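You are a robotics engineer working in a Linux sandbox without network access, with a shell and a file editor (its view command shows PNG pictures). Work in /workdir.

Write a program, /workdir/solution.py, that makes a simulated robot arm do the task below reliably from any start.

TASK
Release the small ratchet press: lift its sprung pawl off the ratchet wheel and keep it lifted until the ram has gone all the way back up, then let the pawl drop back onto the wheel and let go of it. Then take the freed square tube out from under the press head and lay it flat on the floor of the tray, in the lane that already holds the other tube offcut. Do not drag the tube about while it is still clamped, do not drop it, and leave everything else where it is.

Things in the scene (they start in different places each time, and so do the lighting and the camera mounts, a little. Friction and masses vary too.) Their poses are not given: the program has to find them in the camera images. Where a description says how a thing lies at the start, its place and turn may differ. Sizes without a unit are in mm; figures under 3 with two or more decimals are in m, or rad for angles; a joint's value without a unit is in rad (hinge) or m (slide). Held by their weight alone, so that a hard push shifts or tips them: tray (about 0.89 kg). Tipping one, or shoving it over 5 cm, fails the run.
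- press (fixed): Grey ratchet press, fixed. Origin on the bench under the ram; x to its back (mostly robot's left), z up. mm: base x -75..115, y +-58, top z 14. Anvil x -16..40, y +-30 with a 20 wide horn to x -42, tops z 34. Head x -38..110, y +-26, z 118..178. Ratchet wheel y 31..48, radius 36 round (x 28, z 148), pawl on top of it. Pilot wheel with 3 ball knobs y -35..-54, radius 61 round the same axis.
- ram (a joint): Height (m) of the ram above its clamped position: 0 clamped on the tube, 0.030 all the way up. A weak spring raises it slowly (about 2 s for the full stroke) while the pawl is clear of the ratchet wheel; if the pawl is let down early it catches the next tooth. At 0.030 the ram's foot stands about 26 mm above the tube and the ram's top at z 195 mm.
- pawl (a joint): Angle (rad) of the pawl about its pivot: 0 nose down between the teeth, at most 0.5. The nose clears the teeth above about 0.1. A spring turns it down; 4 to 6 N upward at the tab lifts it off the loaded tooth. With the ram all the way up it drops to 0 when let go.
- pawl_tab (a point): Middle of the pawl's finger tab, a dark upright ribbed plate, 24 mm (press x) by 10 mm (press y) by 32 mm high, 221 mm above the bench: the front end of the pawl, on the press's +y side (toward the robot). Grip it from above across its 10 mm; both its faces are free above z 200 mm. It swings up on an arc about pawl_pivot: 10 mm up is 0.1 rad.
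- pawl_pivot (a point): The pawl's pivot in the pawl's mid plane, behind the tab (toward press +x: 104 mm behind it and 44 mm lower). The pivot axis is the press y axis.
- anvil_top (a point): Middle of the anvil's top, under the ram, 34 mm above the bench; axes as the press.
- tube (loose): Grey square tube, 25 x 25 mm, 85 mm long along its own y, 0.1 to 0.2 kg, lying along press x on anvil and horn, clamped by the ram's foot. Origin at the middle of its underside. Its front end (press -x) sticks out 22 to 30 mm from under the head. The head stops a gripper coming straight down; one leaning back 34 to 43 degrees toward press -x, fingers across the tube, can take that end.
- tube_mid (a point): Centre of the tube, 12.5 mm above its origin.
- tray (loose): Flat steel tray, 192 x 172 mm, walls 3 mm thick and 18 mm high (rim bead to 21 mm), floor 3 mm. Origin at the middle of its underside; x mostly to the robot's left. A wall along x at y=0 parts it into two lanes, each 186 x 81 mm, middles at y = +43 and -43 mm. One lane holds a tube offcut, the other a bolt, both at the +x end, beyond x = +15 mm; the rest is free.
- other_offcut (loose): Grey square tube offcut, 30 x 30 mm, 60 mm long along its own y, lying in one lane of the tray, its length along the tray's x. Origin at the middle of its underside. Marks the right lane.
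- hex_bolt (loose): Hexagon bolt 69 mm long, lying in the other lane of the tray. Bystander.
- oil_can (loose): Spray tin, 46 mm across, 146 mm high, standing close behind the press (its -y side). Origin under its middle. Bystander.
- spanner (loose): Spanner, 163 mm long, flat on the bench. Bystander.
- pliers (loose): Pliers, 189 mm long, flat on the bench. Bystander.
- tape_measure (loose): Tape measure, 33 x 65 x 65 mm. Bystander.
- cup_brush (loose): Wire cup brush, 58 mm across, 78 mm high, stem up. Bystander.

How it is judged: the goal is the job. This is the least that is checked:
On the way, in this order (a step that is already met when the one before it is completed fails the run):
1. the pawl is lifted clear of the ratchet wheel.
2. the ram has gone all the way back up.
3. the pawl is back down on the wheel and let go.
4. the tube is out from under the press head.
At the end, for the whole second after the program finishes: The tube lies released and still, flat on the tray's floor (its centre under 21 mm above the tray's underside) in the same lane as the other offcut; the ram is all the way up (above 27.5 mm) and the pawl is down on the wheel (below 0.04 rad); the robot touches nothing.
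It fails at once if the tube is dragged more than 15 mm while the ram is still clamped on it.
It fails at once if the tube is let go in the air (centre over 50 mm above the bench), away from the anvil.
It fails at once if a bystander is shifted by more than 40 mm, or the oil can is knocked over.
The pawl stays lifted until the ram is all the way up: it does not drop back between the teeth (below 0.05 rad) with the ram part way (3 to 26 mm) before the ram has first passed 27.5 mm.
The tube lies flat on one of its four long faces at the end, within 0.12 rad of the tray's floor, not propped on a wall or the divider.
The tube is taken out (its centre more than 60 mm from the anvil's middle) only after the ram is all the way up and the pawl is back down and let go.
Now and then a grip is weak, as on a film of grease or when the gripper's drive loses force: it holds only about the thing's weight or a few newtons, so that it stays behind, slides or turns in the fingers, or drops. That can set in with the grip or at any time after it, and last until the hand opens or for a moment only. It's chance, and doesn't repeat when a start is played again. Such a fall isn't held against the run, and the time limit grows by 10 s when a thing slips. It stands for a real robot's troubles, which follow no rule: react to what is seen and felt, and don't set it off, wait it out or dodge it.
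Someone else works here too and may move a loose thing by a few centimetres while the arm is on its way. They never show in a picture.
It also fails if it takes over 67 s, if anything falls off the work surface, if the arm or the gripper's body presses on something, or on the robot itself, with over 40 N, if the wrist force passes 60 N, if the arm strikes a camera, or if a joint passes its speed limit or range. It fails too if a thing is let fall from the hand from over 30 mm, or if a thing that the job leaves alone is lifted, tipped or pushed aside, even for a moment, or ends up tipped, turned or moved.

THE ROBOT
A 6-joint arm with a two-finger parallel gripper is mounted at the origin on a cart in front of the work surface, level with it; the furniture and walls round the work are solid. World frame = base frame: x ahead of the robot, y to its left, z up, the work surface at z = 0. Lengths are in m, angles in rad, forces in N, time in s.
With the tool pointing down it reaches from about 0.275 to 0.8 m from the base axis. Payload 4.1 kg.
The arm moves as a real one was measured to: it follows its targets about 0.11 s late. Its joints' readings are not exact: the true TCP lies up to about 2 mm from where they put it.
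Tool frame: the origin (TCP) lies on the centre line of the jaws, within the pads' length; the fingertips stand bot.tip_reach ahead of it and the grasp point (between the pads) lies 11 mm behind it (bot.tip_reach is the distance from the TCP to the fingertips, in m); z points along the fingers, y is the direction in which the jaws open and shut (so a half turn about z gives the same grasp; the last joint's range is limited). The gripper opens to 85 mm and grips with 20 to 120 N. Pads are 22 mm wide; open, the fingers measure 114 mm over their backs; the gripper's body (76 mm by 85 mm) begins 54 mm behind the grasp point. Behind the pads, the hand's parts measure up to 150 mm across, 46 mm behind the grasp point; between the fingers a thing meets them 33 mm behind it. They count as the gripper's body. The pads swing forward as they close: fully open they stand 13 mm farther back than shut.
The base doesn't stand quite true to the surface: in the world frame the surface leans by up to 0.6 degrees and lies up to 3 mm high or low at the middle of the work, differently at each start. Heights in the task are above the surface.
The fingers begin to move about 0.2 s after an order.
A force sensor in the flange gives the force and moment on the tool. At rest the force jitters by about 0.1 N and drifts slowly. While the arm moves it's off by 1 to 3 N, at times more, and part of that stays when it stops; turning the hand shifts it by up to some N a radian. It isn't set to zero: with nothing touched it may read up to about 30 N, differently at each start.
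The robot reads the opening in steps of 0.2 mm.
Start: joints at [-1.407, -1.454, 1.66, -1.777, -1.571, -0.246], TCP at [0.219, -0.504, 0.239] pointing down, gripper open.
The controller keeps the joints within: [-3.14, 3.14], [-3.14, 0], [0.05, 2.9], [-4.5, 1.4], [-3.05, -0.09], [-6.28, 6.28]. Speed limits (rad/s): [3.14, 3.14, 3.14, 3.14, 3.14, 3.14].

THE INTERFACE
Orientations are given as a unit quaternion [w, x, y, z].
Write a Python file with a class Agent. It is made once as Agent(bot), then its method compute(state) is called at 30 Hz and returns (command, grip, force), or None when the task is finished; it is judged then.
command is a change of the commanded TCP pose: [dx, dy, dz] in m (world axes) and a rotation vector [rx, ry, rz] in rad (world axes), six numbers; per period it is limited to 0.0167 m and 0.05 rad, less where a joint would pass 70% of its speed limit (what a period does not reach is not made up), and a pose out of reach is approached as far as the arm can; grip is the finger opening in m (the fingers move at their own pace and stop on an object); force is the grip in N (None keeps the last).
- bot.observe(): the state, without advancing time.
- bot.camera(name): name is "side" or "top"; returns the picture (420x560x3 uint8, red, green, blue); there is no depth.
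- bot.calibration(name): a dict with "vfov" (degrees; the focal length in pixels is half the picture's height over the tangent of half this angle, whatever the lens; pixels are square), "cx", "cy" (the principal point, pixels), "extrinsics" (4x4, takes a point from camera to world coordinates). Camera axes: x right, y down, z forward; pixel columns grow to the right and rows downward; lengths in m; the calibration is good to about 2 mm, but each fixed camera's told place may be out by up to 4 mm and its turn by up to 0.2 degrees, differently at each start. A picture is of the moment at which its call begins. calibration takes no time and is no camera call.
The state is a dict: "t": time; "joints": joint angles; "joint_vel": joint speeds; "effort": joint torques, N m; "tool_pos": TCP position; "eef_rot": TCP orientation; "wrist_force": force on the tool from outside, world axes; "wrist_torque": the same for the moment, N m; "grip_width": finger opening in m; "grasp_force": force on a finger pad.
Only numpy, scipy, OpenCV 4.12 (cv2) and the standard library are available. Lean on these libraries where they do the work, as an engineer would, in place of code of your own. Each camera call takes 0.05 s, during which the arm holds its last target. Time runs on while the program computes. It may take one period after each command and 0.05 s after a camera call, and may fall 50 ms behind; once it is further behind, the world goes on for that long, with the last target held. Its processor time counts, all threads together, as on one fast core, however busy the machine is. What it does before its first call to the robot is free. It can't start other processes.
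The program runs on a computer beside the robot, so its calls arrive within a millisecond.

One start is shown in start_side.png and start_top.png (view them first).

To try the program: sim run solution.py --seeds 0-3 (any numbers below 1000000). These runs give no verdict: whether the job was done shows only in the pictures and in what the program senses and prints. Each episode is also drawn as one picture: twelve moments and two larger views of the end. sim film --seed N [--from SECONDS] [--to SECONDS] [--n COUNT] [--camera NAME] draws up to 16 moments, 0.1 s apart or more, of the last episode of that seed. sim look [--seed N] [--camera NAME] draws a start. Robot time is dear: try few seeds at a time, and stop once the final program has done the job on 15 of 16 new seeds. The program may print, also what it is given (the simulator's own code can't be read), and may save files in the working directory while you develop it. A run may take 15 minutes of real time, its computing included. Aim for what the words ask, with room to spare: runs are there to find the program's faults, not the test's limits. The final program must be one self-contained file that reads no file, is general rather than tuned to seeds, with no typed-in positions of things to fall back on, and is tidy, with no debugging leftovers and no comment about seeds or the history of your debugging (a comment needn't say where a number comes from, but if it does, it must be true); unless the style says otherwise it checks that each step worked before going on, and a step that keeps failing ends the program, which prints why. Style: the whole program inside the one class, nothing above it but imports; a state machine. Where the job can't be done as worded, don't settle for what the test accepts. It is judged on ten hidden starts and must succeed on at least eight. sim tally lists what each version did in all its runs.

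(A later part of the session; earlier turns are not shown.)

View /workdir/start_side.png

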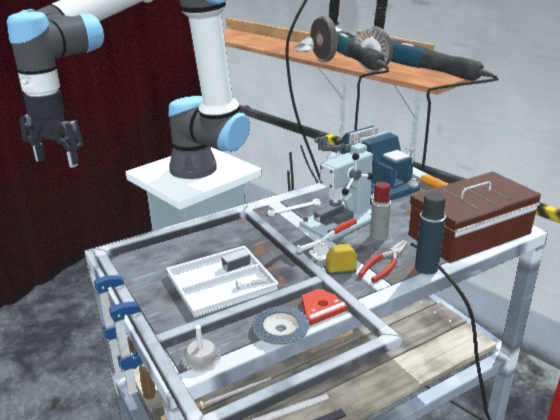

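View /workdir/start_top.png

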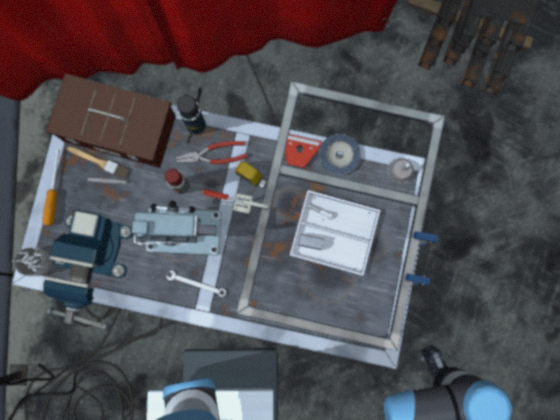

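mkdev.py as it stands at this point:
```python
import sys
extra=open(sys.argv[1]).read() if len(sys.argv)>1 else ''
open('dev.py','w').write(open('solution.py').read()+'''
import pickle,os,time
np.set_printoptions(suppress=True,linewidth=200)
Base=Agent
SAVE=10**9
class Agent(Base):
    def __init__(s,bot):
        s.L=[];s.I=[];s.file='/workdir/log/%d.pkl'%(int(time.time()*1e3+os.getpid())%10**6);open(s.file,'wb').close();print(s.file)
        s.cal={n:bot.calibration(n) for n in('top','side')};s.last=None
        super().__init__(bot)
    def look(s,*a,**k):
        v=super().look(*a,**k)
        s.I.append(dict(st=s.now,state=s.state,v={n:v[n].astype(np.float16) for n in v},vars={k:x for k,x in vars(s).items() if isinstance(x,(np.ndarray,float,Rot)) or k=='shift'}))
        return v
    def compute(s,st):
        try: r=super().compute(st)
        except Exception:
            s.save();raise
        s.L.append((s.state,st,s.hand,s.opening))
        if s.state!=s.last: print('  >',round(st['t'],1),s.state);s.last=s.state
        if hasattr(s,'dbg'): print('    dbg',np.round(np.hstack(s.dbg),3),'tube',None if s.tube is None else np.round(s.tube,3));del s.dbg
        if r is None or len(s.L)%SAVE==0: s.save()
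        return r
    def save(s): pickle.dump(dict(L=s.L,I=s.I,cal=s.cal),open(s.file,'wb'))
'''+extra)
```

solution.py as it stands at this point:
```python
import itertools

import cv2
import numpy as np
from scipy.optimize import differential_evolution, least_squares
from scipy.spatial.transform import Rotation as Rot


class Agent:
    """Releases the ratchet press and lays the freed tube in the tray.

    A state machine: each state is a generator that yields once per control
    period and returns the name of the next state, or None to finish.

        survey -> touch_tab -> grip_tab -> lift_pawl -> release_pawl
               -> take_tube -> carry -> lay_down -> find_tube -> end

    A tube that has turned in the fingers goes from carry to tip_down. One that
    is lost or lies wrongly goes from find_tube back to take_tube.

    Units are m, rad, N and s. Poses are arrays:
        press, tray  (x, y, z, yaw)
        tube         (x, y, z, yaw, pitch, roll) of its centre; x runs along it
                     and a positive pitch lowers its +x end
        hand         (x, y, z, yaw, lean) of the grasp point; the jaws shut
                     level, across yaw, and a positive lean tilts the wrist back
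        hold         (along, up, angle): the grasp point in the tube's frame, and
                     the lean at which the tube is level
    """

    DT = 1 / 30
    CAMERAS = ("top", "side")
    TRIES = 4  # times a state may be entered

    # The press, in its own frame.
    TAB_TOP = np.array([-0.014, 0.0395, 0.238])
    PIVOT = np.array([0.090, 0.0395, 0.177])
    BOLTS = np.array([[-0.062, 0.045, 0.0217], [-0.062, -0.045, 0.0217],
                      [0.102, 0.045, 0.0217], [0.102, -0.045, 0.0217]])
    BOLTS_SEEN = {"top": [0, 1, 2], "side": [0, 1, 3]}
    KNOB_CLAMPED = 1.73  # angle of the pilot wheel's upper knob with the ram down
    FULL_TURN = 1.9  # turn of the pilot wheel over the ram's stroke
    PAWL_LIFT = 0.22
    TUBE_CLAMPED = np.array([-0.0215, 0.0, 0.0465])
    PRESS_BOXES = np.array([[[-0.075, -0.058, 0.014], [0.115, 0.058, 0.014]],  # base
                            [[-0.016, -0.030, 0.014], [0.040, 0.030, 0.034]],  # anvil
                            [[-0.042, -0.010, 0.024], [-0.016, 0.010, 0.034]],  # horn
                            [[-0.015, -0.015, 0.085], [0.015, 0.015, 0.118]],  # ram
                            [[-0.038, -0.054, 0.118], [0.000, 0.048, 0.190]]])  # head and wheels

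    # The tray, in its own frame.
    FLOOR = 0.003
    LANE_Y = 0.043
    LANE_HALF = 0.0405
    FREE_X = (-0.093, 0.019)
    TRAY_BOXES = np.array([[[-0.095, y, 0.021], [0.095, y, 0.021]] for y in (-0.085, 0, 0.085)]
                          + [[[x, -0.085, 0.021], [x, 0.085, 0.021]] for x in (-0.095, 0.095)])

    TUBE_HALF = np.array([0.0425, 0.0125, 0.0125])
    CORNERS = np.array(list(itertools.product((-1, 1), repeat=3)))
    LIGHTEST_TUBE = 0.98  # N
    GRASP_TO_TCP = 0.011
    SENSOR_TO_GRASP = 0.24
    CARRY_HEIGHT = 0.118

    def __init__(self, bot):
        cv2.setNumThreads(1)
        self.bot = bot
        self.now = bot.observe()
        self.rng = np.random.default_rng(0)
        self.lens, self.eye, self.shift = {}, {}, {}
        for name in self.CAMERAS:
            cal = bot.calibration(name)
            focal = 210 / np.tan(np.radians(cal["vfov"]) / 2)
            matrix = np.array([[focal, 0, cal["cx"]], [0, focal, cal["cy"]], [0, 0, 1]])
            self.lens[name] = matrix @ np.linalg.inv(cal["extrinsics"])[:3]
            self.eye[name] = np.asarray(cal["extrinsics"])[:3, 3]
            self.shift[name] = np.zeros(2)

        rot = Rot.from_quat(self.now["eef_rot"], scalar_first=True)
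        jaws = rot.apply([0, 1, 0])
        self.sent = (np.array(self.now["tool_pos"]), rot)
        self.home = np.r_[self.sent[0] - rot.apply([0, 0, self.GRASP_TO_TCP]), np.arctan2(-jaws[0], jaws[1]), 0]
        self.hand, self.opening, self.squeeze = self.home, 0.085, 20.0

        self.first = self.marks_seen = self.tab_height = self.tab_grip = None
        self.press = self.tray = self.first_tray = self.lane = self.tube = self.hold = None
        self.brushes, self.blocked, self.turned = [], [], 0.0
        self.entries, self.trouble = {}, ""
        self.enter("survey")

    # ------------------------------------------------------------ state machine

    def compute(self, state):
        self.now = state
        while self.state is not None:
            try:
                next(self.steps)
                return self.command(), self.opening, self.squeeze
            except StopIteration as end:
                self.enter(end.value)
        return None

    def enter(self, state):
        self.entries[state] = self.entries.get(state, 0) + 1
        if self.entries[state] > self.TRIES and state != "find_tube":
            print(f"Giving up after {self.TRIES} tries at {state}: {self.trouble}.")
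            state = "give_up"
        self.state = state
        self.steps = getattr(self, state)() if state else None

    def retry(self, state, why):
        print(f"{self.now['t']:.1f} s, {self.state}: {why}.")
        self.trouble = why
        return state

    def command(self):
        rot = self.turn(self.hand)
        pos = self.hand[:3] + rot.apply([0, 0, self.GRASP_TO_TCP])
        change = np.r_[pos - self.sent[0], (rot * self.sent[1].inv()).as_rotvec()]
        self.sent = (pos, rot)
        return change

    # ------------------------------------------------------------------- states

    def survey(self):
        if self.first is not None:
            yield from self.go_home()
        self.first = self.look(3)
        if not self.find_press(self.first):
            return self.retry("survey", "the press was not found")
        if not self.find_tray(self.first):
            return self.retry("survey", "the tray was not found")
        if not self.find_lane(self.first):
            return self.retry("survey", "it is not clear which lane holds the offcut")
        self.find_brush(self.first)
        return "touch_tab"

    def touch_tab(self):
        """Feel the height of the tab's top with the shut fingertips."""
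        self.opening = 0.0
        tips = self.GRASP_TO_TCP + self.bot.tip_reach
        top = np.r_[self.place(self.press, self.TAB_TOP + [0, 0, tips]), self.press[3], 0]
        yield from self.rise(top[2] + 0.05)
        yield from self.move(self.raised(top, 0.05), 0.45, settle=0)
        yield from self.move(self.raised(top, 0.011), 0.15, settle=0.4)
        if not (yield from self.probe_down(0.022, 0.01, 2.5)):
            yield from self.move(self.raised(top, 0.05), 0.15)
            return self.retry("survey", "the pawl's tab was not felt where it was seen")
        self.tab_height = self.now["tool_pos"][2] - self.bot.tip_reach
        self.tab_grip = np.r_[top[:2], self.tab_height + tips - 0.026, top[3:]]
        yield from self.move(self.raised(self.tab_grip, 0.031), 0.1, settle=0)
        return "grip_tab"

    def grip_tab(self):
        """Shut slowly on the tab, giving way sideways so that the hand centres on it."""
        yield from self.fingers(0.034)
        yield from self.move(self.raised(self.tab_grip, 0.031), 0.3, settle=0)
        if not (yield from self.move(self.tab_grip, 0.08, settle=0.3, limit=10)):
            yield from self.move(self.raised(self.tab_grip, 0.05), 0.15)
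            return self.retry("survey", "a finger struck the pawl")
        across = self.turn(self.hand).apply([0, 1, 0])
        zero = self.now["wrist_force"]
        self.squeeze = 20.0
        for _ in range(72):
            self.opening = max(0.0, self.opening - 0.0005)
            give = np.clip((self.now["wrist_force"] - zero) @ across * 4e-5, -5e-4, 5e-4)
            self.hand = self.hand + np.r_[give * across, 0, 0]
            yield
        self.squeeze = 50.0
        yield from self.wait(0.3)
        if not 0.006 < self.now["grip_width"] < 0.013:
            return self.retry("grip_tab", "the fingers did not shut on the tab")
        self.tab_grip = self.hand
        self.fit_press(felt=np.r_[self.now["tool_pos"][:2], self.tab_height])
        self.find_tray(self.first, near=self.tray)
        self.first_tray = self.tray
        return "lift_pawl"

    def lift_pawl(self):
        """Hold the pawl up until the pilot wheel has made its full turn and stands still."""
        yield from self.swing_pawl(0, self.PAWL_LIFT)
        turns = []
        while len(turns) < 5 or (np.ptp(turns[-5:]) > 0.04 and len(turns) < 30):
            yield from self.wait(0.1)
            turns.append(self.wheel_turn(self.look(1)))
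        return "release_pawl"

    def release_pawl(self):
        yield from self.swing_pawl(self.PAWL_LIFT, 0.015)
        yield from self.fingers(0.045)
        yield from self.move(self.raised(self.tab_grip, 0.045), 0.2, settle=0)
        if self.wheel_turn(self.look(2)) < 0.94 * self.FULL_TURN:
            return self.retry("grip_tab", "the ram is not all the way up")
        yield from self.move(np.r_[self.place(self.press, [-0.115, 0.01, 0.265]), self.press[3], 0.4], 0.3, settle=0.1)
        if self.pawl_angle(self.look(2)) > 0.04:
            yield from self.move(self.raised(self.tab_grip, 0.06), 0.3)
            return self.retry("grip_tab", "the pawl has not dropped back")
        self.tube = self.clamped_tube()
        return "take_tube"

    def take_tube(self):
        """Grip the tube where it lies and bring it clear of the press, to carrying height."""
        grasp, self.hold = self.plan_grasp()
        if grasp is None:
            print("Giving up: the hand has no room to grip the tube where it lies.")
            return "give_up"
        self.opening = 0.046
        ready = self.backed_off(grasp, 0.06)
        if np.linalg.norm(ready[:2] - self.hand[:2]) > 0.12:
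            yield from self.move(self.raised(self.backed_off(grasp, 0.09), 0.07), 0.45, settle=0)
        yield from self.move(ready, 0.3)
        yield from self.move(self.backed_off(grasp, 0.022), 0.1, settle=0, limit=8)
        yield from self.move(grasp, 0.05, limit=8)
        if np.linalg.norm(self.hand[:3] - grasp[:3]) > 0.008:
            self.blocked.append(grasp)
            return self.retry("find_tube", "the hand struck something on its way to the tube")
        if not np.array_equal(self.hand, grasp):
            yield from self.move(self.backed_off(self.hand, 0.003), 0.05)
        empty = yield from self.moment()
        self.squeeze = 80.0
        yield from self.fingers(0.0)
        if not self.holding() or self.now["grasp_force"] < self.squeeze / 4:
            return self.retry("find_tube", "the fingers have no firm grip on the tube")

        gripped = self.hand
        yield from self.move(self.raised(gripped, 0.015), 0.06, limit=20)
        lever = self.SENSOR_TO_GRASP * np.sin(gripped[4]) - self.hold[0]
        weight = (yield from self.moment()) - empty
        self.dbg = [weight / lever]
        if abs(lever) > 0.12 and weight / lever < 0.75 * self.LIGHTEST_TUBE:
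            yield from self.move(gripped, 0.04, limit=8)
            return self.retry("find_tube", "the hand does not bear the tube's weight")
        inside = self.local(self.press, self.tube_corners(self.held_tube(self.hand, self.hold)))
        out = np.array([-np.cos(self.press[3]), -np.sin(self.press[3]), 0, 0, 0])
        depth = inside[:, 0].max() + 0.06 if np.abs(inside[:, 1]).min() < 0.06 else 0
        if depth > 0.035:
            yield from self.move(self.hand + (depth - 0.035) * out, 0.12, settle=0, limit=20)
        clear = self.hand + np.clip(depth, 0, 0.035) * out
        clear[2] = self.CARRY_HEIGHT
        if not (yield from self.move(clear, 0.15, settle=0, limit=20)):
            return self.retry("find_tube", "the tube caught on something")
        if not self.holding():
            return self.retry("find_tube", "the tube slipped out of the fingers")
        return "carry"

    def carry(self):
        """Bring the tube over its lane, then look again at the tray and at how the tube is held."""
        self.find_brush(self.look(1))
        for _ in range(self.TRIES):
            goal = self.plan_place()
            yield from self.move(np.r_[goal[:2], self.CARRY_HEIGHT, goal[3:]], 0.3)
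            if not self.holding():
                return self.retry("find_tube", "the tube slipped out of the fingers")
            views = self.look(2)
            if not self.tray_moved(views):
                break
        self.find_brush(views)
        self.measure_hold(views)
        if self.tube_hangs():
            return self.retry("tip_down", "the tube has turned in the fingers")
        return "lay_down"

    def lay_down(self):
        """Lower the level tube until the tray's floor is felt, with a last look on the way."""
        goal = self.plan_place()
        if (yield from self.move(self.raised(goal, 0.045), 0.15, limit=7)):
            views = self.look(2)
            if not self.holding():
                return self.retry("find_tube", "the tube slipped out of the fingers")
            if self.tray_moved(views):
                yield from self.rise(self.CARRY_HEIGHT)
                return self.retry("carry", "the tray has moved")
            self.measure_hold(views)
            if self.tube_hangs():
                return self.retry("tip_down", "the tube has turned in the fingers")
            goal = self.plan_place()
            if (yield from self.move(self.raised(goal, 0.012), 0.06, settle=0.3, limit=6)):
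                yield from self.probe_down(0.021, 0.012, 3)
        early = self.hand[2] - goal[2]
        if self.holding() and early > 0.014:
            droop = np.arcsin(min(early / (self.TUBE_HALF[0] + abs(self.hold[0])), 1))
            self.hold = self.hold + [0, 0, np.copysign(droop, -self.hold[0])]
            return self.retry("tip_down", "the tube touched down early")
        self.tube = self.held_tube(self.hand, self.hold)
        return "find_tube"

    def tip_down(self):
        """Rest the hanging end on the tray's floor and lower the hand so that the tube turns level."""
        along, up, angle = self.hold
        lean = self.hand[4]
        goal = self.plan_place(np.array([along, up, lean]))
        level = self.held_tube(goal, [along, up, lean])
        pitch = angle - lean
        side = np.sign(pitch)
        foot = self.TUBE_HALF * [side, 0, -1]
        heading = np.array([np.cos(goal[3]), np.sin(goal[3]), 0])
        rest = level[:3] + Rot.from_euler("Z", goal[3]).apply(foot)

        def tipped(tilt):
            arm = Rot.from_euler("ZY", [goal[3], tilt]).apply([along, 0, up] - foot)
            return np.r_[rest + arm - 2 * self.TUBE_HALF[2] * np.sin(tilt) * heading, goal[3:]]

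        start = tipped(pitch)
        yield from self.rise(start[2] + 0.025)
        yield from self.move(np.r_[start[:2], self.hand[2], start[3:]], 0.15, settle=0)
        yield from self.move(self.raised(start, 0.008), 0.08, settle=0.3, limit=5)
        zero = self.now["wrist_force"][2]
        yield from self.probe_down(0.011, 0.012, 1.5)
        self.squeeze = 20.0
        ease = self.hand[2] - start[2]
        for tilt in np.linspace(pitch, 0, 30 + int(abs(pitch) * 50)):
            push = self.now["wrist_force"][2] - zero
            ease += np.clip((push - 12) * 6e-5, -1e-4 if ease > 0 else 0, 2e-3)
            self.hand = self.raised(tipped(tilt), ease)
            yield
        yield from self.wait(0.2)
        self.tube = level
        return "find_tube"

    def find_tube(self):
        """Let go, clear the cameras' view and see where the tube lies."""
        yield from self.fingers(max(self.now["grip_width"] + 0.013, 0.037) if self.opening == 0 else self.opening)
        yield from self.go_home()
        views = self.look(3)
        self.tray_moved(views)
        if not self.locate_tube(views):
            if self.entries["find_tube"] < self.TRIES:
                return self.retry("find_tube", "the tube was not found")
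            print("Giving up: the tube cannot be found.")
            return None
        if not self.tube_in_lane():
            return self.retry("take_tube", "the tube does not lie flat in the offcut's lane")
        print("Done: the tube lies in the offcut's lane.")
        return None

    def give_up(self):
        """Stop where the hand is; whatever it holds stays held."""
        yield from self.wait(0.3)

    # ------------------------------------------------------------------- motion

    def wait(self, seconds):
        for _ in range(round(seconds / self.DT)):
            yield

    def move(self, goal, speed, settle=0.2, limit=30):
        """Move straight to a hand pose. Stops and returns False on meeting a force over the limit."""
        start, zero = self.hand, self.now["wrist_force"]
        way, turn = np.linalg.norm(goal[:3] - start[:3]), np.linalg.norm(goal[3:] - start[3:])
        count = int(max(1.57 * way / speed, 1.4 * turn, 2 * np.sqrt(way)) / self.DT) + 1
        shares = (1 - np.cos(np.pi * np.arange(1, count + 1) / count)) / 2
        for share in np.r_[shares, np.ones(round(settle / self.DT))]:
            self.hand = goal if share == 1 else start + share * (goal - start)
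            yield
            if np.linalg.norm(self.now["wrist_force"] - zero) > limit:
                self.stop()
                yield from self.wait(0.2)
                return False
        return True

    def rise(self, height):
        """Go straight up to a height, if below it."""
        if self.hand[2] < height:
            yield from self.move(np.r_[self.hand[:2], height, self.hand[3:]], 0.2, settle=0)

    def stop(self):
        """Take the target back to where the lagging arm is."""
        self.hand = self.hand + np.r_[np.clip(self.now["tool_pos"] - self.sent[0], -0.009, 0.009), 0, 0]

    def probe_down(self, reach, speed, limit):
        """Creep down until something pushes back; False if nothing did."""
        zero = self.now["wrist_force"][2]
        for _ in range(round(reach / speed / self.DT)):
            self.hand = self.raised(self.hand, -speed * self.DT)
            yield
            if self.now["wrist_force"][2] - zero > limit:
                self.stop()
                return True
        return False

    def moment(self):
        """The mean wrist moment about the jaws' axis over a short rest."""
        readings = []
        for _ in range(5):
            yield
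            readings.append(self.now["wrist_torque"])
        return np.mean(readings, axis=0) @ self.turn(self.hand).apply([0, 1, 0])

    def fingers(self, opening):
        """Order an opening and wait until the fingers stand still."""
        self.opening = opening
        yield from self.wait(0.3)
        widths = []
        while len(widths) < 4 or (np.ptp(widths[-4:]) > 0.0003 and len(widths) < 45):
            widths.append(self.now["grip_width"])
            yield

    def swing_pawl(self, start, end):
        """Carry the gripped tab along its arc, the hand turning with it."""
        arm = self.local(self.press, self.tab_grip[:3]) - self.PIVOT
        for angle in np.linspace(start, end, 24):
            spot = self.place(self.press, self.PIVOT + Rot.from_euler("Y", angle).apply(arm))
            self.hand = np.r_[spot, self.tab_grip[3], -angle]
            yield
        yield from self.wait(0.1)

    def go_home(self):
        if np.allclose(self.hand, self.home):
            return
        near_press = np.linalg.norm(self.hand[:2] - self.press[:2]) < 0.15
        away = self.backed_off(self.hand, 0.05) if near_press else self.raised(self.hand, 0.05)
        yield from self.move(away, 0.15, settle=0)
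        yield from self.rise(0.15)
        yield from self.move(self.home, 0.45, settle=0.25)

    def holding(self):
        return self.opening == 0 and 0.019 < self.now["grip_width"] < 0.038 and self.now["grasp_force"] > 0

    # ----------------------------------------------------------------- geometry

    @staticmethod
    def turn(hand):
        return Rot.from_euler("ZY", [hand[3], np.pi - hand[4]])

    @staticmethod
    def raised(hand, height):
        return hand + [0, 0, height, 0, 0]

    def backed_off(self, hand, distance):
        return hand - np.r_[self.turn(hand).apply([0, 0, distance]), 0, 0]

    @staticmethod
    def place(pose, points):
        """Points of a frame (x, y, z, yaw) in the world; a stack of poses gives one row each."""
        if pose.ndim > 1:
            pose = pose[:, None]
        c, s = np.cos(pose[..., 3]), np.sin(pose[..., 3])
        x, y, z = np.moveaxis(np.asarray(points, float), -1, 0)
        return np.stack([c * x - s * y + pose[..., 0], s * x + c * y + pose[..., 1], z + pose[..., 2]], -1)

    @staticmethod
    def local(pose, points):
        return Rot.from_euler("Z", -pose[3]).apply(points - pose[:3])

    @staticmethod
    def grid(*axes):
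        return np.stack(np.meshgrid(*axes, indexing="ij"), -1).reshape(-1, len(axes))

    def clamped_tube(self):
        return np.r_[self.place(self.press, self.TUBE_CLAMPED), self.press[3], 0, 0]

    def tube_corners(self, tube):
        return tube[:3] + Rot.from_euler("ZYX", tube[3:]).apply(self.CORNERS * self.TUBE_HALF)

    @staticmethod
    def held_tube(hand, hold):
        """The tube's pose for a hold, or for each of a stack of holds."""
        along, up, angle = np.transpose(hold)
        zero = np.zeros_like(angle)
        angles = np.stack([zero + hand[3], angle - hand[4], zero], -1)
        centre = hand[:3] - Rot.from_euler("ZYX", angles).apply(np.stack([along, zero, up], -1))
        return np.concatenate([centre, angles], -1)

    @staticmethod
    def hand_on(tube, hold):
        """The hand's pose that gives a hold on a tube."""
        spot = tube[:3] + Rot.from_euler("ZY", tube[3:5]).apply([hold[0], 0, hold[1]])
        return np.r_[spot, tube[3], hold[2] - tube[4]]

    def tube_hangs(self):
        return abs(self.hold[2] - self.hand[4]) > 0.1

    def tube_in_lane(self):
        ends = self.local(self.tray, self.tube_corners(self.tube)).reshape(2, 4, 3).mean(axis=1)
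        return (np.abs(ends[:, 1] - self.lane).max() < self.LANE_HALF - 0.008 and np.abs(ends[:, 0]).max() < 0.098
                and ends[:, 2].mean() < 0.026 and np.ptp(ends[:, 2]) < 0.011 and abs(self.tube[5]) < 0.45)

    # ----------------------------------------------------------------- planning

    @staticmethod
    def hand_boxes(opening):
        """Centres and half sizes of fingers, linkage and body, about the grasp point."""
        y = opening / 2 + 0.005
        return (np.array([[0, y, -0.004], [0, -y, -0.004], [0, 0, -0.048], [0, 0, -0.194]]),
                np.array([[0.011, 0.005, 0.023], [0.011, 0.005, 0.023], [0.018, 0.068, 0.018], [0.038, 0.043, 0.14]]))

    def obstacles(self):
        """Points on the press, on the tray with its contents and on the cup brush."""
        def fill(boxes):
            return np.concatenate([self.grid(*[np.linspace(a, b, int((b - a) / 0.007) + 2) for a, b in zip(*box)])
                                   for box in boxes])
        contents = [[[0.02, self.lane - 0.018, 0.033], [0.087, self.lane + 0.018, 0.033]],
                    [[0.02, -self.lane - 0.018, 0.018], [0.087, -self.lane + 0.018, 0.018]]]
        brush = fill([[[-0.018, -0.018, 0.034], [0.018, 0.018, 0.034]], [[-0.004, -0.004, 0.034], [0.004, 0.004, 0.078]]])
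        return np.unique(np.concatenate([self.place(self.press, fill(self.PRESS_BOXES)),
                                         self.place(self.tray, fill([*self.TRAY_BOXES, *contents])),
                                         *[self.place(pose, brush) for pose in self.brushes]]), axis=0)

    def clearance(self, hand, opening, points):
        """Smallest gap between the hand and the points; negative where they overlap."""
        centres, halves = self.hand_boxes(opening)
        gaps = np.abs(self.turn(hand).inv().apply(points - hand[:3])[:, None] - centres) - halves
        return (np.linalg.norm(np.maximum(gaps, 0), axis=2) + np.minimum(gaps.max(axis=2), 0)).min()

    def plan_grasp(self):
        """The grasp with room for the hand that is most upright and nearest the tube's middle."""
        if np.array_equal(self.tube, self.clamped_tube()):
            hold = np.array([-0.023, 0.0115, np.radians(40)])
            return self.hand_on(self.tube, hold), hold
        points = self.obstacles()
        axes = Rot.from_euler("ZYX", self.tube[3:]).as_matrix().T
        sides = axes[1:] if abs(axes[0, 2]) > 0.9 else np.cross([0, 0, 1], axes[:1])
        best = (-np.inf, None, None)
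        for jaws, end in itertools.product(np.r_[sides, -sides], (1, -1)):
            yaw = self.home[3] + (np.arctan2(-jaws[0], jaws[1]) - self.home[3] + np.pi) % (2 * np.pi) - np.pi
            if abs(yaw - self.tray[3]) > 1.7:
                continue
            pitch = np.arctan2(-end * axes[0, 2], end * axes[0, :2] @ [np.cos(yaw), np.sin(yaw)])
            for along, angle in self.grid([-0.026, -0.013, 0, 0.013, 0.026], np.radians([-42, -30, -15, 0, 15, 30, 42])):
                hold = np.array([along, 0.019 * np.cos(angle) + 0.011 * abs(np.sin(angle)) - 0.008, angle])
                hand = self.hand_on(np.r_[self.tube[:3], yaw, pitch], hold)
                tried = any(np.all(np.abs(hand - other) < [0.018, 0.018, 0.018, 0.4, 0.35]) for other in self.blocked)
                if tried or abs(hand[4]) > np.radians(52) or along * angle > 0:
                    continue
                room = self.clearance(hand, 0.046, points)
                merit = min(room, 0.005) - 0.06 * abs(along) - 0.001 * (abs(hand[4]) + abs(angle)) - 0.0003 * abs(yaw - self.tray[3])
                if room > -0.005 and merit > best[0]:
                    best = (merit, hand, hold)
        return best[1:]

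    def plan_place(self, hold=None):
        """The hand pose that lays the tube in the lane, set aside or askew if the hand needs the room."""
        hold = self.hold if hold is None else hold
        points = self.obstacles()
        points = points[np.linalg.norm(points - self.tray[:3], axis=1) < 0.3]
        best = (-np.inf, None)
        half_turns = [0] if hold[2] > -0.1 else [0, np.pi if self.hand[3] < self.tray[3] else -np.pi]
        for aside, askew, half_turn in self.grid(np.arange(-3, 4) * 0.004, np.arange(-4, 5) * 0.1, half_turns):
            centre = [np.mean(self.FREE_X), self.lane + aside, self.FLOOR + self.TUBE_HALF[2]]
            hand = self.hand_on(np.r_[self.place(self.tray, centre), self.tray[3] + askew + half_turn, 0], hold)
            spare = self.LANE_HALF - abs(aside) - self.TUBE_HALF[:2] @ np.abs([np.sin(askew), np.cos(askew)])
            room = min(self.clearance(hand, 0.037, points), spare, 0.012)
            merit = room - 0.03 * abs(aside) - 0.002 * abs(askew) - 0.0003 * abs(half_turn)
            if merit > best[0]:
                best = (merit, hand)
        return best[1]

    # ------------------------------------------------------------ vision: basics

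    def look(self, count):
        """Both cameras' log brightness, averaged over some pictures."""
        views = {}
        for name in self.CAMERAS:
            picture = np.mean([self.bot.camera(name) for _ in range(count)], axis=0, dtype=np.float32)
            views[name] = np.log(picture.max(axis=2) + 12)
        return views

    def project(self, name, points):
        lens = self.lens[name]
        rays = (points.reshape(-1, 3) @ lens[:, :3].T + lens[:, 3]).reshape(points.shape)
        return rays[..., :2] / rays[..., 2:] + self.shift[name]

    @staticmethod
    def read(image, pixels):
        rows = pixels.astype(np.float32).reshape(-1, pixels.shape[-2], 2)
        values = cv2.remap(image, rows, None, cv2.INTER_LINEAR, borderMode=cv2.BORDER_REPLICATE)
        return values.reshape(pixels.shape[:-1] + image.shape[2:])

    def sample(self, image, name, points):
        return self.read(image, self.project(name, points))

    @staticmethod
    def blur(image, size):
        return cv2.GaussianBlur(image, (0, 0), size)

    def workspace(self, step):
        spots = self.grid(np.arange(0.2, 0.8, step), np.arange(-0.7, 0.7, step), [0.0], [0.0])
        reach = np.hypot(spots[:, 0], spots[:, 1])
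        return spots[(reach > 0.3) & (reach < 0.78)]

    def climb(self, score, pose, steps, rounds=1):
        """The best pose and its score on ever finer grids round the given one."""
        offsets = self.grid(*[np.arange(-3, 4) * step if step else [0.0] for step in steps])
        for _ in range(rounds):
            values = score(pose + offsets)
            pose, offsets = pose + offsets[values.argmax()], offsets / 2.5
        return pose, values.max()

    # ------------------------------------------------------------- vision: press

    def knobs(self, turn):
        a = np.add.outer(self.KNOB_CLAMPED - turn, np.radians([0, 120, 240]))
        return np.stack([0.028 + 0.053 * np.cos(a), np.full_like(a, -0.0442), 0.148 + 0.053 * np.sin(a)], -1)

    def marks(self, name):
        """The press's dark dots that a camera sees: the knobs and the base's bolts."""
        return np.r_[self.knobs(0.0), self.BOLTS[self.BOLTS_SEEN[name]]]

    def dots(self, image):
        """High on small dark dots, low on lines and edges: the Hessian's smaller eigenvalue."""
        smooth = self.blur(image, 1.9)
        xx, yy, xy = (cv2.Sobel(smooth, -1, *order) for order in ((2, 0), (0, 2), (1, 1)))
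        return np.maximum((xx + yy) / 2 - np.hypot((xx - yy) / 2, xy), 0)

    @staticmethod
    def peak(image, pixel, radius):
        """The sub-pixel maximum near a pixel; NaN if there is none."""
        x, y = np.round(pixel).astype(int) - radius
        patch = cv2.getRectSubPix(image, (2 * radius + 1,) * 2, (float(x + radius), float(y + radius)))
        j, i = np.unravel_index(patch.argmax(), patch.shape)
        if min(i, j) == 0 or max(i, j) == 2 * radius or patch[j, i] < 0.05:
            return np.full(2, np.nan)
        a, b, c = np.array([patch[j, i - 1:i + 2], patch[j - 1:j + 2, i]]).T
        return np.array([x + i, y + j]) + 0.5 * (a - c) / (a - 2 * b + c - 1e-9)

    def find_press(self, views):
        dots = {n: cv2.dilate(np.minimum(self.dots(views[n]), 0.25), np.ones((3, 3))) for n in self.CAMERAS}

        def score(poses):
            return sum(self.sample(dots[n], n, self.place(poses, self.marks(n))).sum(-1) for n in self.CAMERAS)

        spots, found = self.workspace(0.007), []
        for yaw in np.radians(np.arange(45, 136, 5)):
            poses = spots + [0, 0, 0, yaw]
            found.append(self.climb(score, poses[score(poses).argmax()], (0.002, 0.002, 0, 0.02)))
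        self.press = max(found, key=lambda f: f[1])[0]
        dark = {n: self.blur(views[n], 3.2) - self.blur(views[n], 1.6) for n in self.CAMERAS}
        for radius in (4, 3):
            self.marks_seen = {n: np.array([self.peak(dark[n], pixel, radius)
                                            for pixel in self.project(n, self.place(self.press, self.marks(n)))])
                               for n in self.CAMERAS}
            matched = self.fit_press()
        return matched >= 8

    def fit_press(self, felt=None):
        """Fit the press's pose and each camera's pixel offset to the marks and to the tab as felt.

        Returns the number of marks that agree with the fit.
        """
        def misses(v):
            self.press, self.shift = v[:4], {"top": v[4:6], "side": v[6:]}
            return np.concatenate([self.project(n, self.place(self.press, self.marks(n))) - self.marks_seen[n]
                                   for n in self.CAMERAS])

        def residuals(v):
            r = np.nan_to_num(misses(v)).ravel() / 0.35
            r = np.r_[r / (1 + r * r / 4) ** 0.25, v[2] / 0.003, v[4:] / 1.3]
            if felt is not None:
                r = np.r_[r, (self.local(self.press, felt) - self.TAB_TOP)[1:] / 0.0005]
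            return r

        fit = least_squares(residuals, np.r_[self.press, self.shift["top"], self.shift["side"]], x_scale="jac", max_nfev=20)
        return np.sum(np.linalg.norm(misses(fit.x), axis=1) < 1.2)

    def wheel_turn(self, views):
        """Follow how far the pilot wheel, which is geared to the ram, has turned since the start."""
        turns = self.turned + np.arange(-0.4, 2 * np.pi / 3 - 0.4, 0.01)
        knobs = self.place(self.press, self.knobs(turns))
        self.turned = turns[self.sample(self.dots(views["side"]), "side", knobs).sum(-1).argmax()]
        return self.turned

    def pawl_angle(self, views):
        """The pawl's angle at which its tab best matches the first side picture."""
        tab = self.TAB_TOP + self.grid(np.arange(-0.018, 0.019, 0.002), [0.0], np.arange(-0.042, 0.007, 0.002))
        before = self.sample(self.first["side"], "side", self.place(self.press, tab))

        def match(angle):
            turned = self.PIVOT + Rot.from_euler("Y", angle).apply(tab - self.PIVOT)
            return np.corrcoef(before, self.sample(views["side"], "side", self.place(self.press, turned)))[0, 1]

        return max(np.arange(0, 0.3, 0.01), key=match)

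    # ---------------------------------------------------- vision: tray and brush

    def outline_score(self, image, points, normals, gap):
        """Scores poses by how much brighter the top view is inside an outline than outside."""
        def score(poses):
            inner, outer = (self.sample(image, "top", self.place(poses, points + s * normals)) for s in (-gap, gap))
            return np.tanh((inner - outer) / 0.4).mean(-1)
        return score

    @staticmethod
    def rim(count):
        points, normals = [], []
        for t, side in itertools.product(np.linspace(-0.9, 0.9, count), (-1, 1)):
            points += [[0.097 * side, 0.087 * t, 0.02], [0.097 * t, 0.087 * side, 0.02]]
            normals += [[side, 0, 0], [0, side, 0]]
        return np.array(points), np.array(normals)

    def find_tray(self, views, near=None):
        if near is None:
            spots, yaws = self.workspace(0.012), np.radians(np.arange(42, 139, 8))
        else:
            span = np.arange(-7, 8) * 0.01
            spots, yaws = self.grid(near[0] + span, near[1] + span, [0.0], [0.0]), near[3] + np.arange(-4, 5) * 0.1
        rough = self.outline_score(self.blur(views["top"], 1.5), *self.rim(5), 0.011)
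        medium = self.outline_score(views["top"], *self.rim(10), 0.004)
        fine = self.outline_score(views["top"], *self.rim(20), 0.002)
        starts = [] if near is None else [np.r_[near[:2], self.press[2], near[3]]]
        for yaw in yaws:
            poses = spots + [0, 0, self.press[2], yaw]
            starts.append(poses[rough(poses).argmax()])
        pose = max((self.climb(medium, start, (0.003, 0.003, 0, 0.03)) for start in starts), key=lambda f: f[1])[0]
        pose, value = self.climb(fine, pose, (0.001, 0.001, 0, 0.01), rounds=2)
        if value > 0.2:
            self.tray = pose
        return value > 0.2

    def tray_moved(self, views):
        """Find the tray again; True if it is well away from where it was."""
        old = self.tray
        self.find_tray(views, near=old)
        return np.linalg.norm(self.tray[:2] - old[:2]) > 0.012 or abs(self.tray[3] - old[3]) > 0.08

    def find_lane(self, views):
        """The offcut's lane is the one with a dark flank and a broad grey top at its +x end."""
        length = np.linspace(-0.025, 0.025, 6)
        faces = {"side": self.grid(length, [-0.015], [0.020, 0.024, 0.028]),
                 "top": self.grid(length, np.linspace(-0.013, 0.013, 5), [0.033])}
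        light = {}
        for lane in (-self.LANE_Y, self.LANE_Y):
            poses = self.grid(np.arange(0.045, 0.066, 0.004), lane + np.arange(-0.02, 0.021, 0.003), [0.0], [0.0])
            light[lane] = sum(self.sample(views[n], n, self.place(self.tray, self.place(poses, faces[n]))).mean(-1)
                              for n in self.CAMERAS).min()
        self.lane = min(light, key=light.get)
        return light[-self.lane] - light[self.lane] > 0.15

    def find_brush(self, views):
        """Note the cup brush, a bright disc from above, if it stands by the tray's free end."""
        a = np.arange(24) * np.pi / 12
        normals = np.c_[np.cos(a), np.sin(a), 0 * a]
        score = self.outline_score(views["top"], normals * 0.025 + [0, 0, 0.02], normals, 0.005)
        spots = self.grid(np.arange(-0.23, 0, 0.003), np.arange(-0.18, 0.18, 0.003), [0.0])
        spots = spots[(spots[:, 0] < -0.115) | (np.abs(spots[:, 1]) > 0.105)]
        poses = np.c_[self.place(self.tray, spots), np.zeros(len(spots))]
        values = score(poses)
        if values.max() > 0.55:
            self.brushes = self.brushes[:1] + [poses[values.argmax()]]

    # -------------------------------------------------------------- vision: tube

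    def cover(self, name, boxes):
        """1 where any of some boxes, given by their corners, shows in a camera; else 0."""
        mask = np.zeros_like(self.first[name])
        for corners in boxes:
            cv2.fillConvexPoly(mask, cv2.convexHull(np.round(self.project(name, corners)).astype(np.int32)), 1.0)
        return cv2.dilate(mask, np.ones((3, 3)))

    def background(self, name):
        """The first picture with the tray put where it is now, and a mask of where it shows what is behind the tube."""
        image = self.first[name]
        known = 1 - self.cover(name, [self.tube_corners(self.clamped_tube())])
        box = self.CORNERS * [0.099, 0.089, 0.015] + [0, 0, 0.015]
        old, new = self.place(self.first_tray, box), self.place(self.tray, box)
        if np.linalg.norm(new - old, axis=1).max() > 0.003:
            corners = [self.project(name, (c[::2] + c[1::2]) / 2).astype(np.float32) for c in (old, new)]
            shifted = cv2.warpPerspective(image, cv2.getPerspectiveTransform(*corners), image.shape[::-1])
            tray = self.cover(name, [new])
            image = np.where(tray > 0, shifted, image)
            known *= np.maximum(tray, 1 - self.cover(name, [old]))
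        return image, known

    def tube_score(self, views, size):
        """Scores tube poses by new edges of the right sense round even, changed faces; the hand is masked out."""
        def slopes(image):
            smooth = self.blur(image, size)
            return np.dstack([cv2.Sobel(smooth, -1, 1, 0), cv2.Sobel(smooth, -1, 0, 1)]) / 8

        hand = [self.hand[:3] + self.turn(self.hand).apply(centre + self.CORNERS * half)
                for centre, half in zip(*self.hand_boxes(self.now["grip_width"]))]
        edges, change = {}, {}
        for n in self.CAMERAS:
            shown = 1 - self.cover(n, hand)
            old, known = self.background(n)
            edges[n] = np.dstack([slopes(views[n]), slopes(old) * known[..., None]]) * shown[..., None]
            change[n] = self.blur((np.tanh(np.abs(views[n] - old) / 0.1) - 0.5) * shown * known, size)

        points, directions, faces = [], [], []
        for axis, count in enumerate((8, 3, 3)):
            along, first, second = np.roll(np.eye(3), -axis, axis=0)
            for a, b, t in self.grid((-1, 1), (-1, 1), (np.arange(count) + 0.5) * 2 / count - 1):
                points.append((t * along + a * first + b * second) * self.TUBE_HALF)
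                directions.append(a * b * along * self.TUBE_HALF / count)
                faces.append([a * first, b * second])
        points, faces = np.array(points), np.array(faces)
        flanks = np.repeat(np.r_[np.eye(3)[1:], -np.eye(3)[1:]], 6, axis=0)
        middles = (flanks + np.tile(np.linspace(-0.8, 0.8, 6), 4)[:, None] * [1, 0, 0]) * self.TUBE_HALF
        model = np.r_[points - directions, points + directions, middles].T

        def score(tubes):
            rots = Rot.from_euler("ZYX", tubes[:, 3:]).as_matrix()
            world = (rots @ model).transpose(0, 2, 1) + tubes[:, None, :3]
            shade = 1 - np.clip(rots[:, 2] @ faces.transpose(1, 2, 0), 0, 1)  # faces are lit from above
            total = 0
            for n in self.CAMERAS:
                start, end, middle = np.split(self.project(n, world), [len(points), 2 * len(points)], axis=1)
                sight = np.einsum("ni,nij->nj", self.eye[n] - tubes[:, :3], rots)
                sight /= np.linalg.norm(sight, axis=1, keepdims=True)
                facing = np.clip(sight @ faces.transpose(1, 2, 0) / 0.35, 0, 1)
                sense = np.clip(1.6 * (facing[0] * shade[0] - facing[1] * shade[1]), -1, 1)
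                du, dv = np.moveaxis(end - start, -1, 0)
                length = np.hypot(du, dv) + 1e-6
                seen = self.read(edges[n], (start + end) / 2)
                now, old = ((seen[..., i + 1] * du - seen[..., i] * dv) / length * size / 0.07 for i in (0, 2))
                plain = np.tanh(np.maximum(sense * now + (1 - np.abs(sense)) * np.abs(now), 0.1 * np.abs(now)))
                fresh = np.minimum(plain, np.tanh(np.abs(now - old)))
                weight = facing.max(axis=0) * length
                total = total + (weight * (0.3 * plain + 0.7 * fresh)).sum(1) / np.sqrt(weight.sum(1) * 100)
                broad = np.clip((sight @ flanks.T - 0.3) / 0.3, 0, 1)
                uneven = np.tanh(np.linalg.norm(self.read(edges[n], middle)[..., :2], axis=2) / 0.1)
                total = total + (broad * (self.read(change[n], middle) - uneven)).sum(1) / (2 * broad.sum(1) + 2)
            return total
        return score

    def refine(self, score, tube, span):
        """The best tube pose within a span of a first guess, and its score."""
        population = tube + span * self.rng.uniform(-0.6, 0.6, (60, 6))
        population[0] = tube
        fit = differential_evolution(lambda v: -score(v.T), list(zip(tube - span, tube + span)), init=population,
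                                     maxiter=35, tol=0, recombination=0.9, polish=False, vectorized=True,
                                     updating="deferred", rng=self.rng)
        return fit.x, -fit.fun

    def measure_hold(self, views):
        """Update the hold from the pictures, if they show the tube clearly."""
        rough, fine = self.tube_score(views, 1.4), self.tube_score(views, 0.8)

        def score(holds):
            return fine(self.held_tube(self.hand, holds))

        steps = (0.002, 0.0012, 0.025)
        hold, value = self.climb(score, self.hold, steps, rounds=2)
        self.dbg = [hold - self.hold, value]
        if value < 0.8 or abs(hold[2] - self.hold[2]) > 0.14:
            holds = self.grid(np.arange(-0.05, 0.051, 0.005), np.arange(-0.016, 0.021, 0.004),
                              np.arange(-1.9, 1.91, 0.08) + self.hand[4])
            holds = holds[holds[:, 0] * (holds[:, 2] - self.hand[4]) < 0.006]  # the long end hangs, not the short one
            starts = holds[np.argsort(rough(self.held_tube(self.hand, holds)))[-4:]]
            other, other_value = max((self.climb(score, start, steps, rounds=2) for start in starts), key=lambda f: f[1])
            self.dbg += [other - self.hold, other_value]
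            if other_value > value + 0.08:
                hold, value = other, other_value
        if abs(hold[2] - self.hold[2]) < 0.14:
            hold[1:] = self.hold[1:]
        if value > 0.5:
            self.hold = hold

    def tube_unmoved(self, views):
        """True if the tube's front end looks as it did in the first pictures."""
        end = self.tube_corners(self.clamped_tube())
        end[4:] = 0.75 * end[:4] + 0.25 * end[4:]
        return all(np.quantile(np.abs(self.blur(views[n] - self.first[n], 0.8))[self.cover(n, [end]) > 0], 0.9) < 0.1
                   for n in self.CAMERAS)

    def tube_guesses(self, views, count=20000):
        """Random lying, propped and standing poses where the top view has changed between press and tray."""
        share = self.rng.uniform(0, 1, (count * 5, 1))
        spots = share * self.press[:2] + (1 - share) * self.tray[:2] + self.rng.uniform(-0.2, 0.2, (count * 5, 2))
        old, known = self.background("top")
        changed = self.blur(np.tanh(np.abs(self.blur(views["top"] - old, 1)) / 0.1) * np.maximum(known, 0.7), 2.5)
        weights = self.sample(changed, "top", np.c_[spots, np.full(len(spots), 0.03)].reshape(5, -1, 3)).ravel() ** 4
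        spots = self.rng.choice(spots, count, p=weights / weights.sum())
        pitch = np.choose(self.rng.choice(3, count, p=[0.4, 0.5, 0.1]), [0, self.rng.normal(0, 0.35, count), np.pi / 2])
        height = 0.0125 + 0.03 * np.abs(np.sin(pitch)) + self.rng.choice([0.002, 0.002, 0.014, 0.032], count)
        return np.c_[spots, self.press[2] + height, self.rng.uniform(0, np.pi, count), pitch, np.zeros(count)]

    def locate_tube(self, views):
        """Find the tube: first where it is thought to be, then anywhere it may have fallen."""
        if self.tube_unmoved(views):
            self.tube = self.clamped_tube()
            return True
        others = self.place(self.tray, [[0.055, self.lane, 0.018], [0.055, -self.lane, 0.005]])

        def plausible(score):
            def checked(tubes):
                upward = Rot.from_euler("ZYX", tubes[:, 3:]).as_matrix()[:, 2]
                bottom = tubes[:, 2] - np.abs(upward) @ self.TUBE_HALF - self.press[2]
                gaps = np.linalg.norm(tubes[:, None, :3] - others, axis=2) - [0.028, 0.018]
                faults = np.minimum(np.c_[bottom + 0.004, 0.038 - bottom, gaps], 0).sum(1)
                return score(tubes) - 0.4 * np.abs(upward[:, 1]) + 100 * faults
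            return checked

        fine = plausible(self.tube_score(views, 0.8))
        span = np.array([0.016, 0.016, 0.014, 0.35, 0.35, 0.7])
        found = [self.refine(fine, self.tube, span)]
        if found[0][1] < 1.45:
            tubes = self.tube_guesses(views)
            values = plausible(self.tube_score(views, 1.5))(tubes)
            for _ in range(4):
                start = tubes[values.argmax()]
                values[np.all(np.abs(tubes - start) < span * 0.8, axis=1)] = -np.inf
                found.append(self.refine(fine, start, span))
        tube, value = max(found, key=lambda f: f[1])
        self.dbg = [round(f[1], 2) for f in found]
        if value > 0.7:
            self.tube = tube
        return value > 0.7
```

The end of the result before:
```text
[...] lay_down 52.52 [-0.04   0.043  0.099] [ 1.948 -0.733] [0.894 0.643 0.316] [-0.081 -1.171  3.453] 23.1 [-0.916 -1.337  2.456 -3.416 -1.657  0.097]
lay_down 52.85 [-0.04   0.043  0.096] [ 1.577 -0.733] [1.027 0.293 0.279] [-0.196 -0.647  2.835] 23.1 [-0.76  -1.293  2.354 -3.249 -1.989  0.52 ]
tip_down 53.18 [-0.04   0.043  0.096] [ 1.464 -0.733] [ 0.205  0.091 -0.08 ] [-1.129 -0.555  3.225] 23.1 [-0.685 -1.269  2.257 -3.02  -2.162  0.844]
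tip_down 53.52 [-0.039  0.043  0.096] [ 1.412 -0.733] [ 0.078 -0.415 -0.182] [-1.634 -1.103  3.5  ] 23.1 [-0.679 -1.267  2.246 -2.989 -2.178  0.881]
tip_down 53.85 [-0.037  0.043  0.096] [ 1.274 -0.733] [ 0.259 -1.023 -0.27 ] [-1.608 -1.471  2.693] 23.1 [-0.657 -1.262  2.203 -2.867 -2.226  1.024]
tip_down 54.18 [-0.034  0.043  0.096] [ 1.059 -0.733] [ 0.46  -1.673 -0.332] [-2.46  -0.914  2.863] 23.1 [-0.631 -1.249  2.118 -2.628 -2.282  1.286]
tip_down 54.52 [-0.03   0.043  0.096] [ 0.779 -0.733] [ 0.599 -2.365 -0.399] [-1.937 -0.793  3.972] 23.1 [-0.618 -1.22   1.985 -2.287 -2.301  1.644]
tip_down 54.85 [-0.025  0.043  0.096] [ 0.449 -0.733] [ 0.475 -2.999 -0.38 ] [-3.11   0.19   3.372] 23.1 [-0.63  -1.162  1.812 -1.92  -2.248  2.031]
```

```bash
cd /workdir; python3 - <<'E'
s=open('solution.py').read()
def rep(a,b):
    global s
    assert a in s,a
    s=s.replace(a,b)
def between(a,b,new):
    global s
    i=s.index(a);j=s.index(b,i) if b else len(s);s=s[:i]+new+s[j:]
between("        for jaws, end in","        return best[1:]",'''        for jaws, end in itertools.product(np.r_[sides, -sides], (1, -1)):
            swivel = (np.arctan2(-jaws[0], jaws[1]) - self.tray[3] + np.pi) % (2 * np.pi) - np.pi
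            yaw = self.tray[3] + swivel
            pitch = np.arctan2(-end * axes[0, 2], end * axes[0, :2] @ [np.cos(yaw), np.sin(yaw)])
            for along, angle in self.grid([-0.026, -0.013, 0], np.radians([0, 15, 30, 42])):
                hold = np.array([along, 0.019 * np.cos(angle) + 0.011 * np.sin(angle) - 0.008, angle])
                hand = self.hand_on(np.r_[self.tube[:3], yaw, pitch], hold)
                tried = any(np.linalg.norm(hand[:3] - other[:3]) < 0.018
                            and self.turn(hand).apply([0, 0, 1]) @ self.turn(other).apply([0, 0, 1]) > 0.94
                            for other in self.blocked)
                if tried or abs(hand[4]) > np.radians(54):
                    continue
                room = self.clearance(hand, 0.046, points)
                merit = min(room, 0.005) - 0.06 * abs(along) - 0.001 * (abs(hand[4]) + angle) - 0.0005 * abs(swivel)
                if room > -0.005 and merit > best[0]:
                    best = (merit, hand, hold)
''')
between("        half_turns =","            centre = [np.mean",'''        for aside, askew in self.grid(np.arange(-3, 4) * 0.004, np.arange(-4, 5) * 0.1):
''')
rep(" + askew + half_turn, 0]"," + askew, 0]");rep(" - 0.0003 * abs(half_turn)","")
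rep("np.arange(-1.9, 1.91, 0.08)","np.arange(-1.2, 1.85, 0.08)")
between("        self.squeeze = 20.0\n        ease","        yield from self.wait(0.2)\n        self.tube = level",'''        yield from self.slacken()
        ease = self.hand[2] - start[2]
        for tilt in np.linspace(pitch, 0, 30 + int(abs(pitch) * 45)):
            push = self.now["wrist_force"][2] - zero
            if push > 25:
                break
            ease += np.clip((push - 10) * 4e-5, -2e-4 if ease > -0.002 else 0, 1e-3)
            self.hand = self.raised(tipped(tilt), ease)
            yield
''')
rep('''    def swing_pawl(self''','''    def slacken(self):
        """Ease the fingers apart until the tube can turn between them; a lower force order alone does not."""
        width = self.now["grip_width"]
        for opening in width + np.arange(0.0005, 0.0035, 0.00005):
            if self.now["grasp_force"] < 18:
                return
            self.opening = opening
            yield

    def swing_pawl(self''')
rep('''        for angle in np.linspace(start, end, 24):
''','''        zero = self.now["wrist_force"]
        for angle in np.linspace(-self.hand[4], end, 24):
            if np.linalg.norm(self.now["wrist_force"] - zero) > 20:
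                self.stop()
                break
''')
rep("swing_pawl(self, start, end)","swing_pawl(self, end)");rep("swing_pawl(0, self.PAWL_LIFT)","swing_pawl(self.PAWL_LIFT)");rep("swing_pawl(self.PAWL_LIFT, 0.015)","swing_pawl(0.015)")
rep('''Carry the gripped tab along its arc, the hand turning with it."""''','''Carry the gripped tab along its arc to a pawl angle, the hand turning with it; stop if it resists."""''')
rep('''        yield from self.fingers(max(self.now["grip_width"] + 0.013, 0.037) if self.opening == 0 else self.opening)
''','''        yield from self.fingers(max(self.opening, 0.037))
''')
rep('''0.019 < self.now["grip_width"] < 0.038''','''0.019 < self.now["grip_width"] < 0.032''')
open('solution.py','w').write(s)
E
python3 mkdev.py i3.txt; sim run dev.py --seeds 15-16 | grep -v 'tab\|pawl\|^    [0-9]* 2[45]';  sed 's/WEAK=False/WEAK=True/' i3.txt > i4.txt; python3 mkdev.py i4.txt; sim run dev.py --seeds 17-18 | grep -v 'tab\|pawl\|^    [0-9]* 2[45]'
```

```text
seed 15: ran (38.16 s, 1.09 s of it while the program computed)
  peaks (forces smoothed over 0.04 s; joint_speed as a share of its limit): {'wrist_N': 27.73, 'joint_speed': 0.48}
  printed:
    /workdir/log/860492.pkl
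      > 16.1 take_tube
        dbg [1.356] tube [0.495 0.054 0.045 1.364 0.    0.   ]
      > 21.6 carry
    26.2 s, carry: the tube has turned in the fingers.
      > 26.2 tip_down
        dbg [ 0.008  0.    -0.02   0.025 -0.015  0.006  1.255  0.767] tube [0.495 0.054 0.045 1.364 0.    0.   ]
      > 33.2 find_tube
    Done: the tube lies in the offcut's lane.
      > 36.5 None
        dbg [1.51] tube [ 0.433 -0.311  0.015  1.243 -0.003  0.192]
seed 16: ran (37.5 s, 0.63 s of it while the program computed)
  peaks (forces smoothed over 0.04 s; joint_speed as a share of its limit): {'wrist_N': 18.67, 'joint_speed': 0.32}
  printed:
    /workdir/log/860869.pkl
      > 15.5 take_tube
        dbg [1.525] tube [0.563 0.023 0.048 2.046 0.    0.   ]
      > 20.9 carry
    26.1 s, carry: the tube has turned in the fingers.
      > 26.1 tip_down
        dbg [ 0.008 -0.003 -0.105  0.111 -0.02   0.005  1.32   0.859] tube [0.563 0.023 0.048 2.046 0.    0.   ]
      > 32.7 find_tube
    Done: the tube lies in the offcut's lane.
      > 35.8 None
        dbg [1.76] tube [ 0.405 -0.342  0.019  1.433  0.011 -0.013]
seed 15 drawn, picture: /workdir/pics/film_46_15.png
seed 16 drawn, picture: /workdir/pics/film_46_16.png
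2 run
seed 17: ran (36.9 s, 1.03 s of it while the program computed)
  peaks (forces smoothed over 0.04 s; joint_speed as a share of its limit): {'wrist_N': 11.42, 'joint_speed': 0.38}
  printed:
    /workdir/log/62147.pkl
      > 15.7 take_tube
        dbg [1.704] tube [0.559 0.002 0.048 1.712 0.    0.   ]
      > 21.1 carry
    26.6 s, carry: the tube has turned in the fingers.
      > 26.6 tip_down
        dbg [ 0.002  0.     0.105  0.18  -0.016  0.006  1.175  0.836] tube [0.559 0.002 0.048 1.712 0.    0.   ]
      > 32.1 find_tube
    Done: the tube lies in the offcut's lane.
      > 35.2 None
        dbg [1.71] tube [ 0.409 -0.355  0.015  1.369 -0.013 -0.017]
seed 18: ran (37.37 s, 0.93 s of it while the program computed)
  peaks (forces smoothed over 0.04 s; joint_speed as a share of its limit): {'wrist_N': 10.54, 'joint_speed': 0.42}
  printed:
    /workdir/log/61391.pkl
      > 16.1 take_tube
        dbg [1.849] tube [0.51  0.032 0.047 1.611 0.    0.   ]
      > 21.5 carry
    27.1 s, carry: the tube has turned in the fingers.
      > 27.1 tip_down
        dbg [ 0.002  0.005  0.02   0.334 -0.011  0.004  0.945  0.997] tube [0.51  0.032 0.047 1.611 0.    0.   ]
      > 32.3 find_tube
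    Done: the tube lies in the offcut's lane.
      > 35.7 None
        dbg [1.92] tube [ 0.438 -0.316  0.014  1.114 -0.005 -0.064]
seed 17 drawn, picture: /workdir/pics/film_48_17.png
seed 18 drawn, picture: /workdir/pics/film_48_18.png
2 run
```

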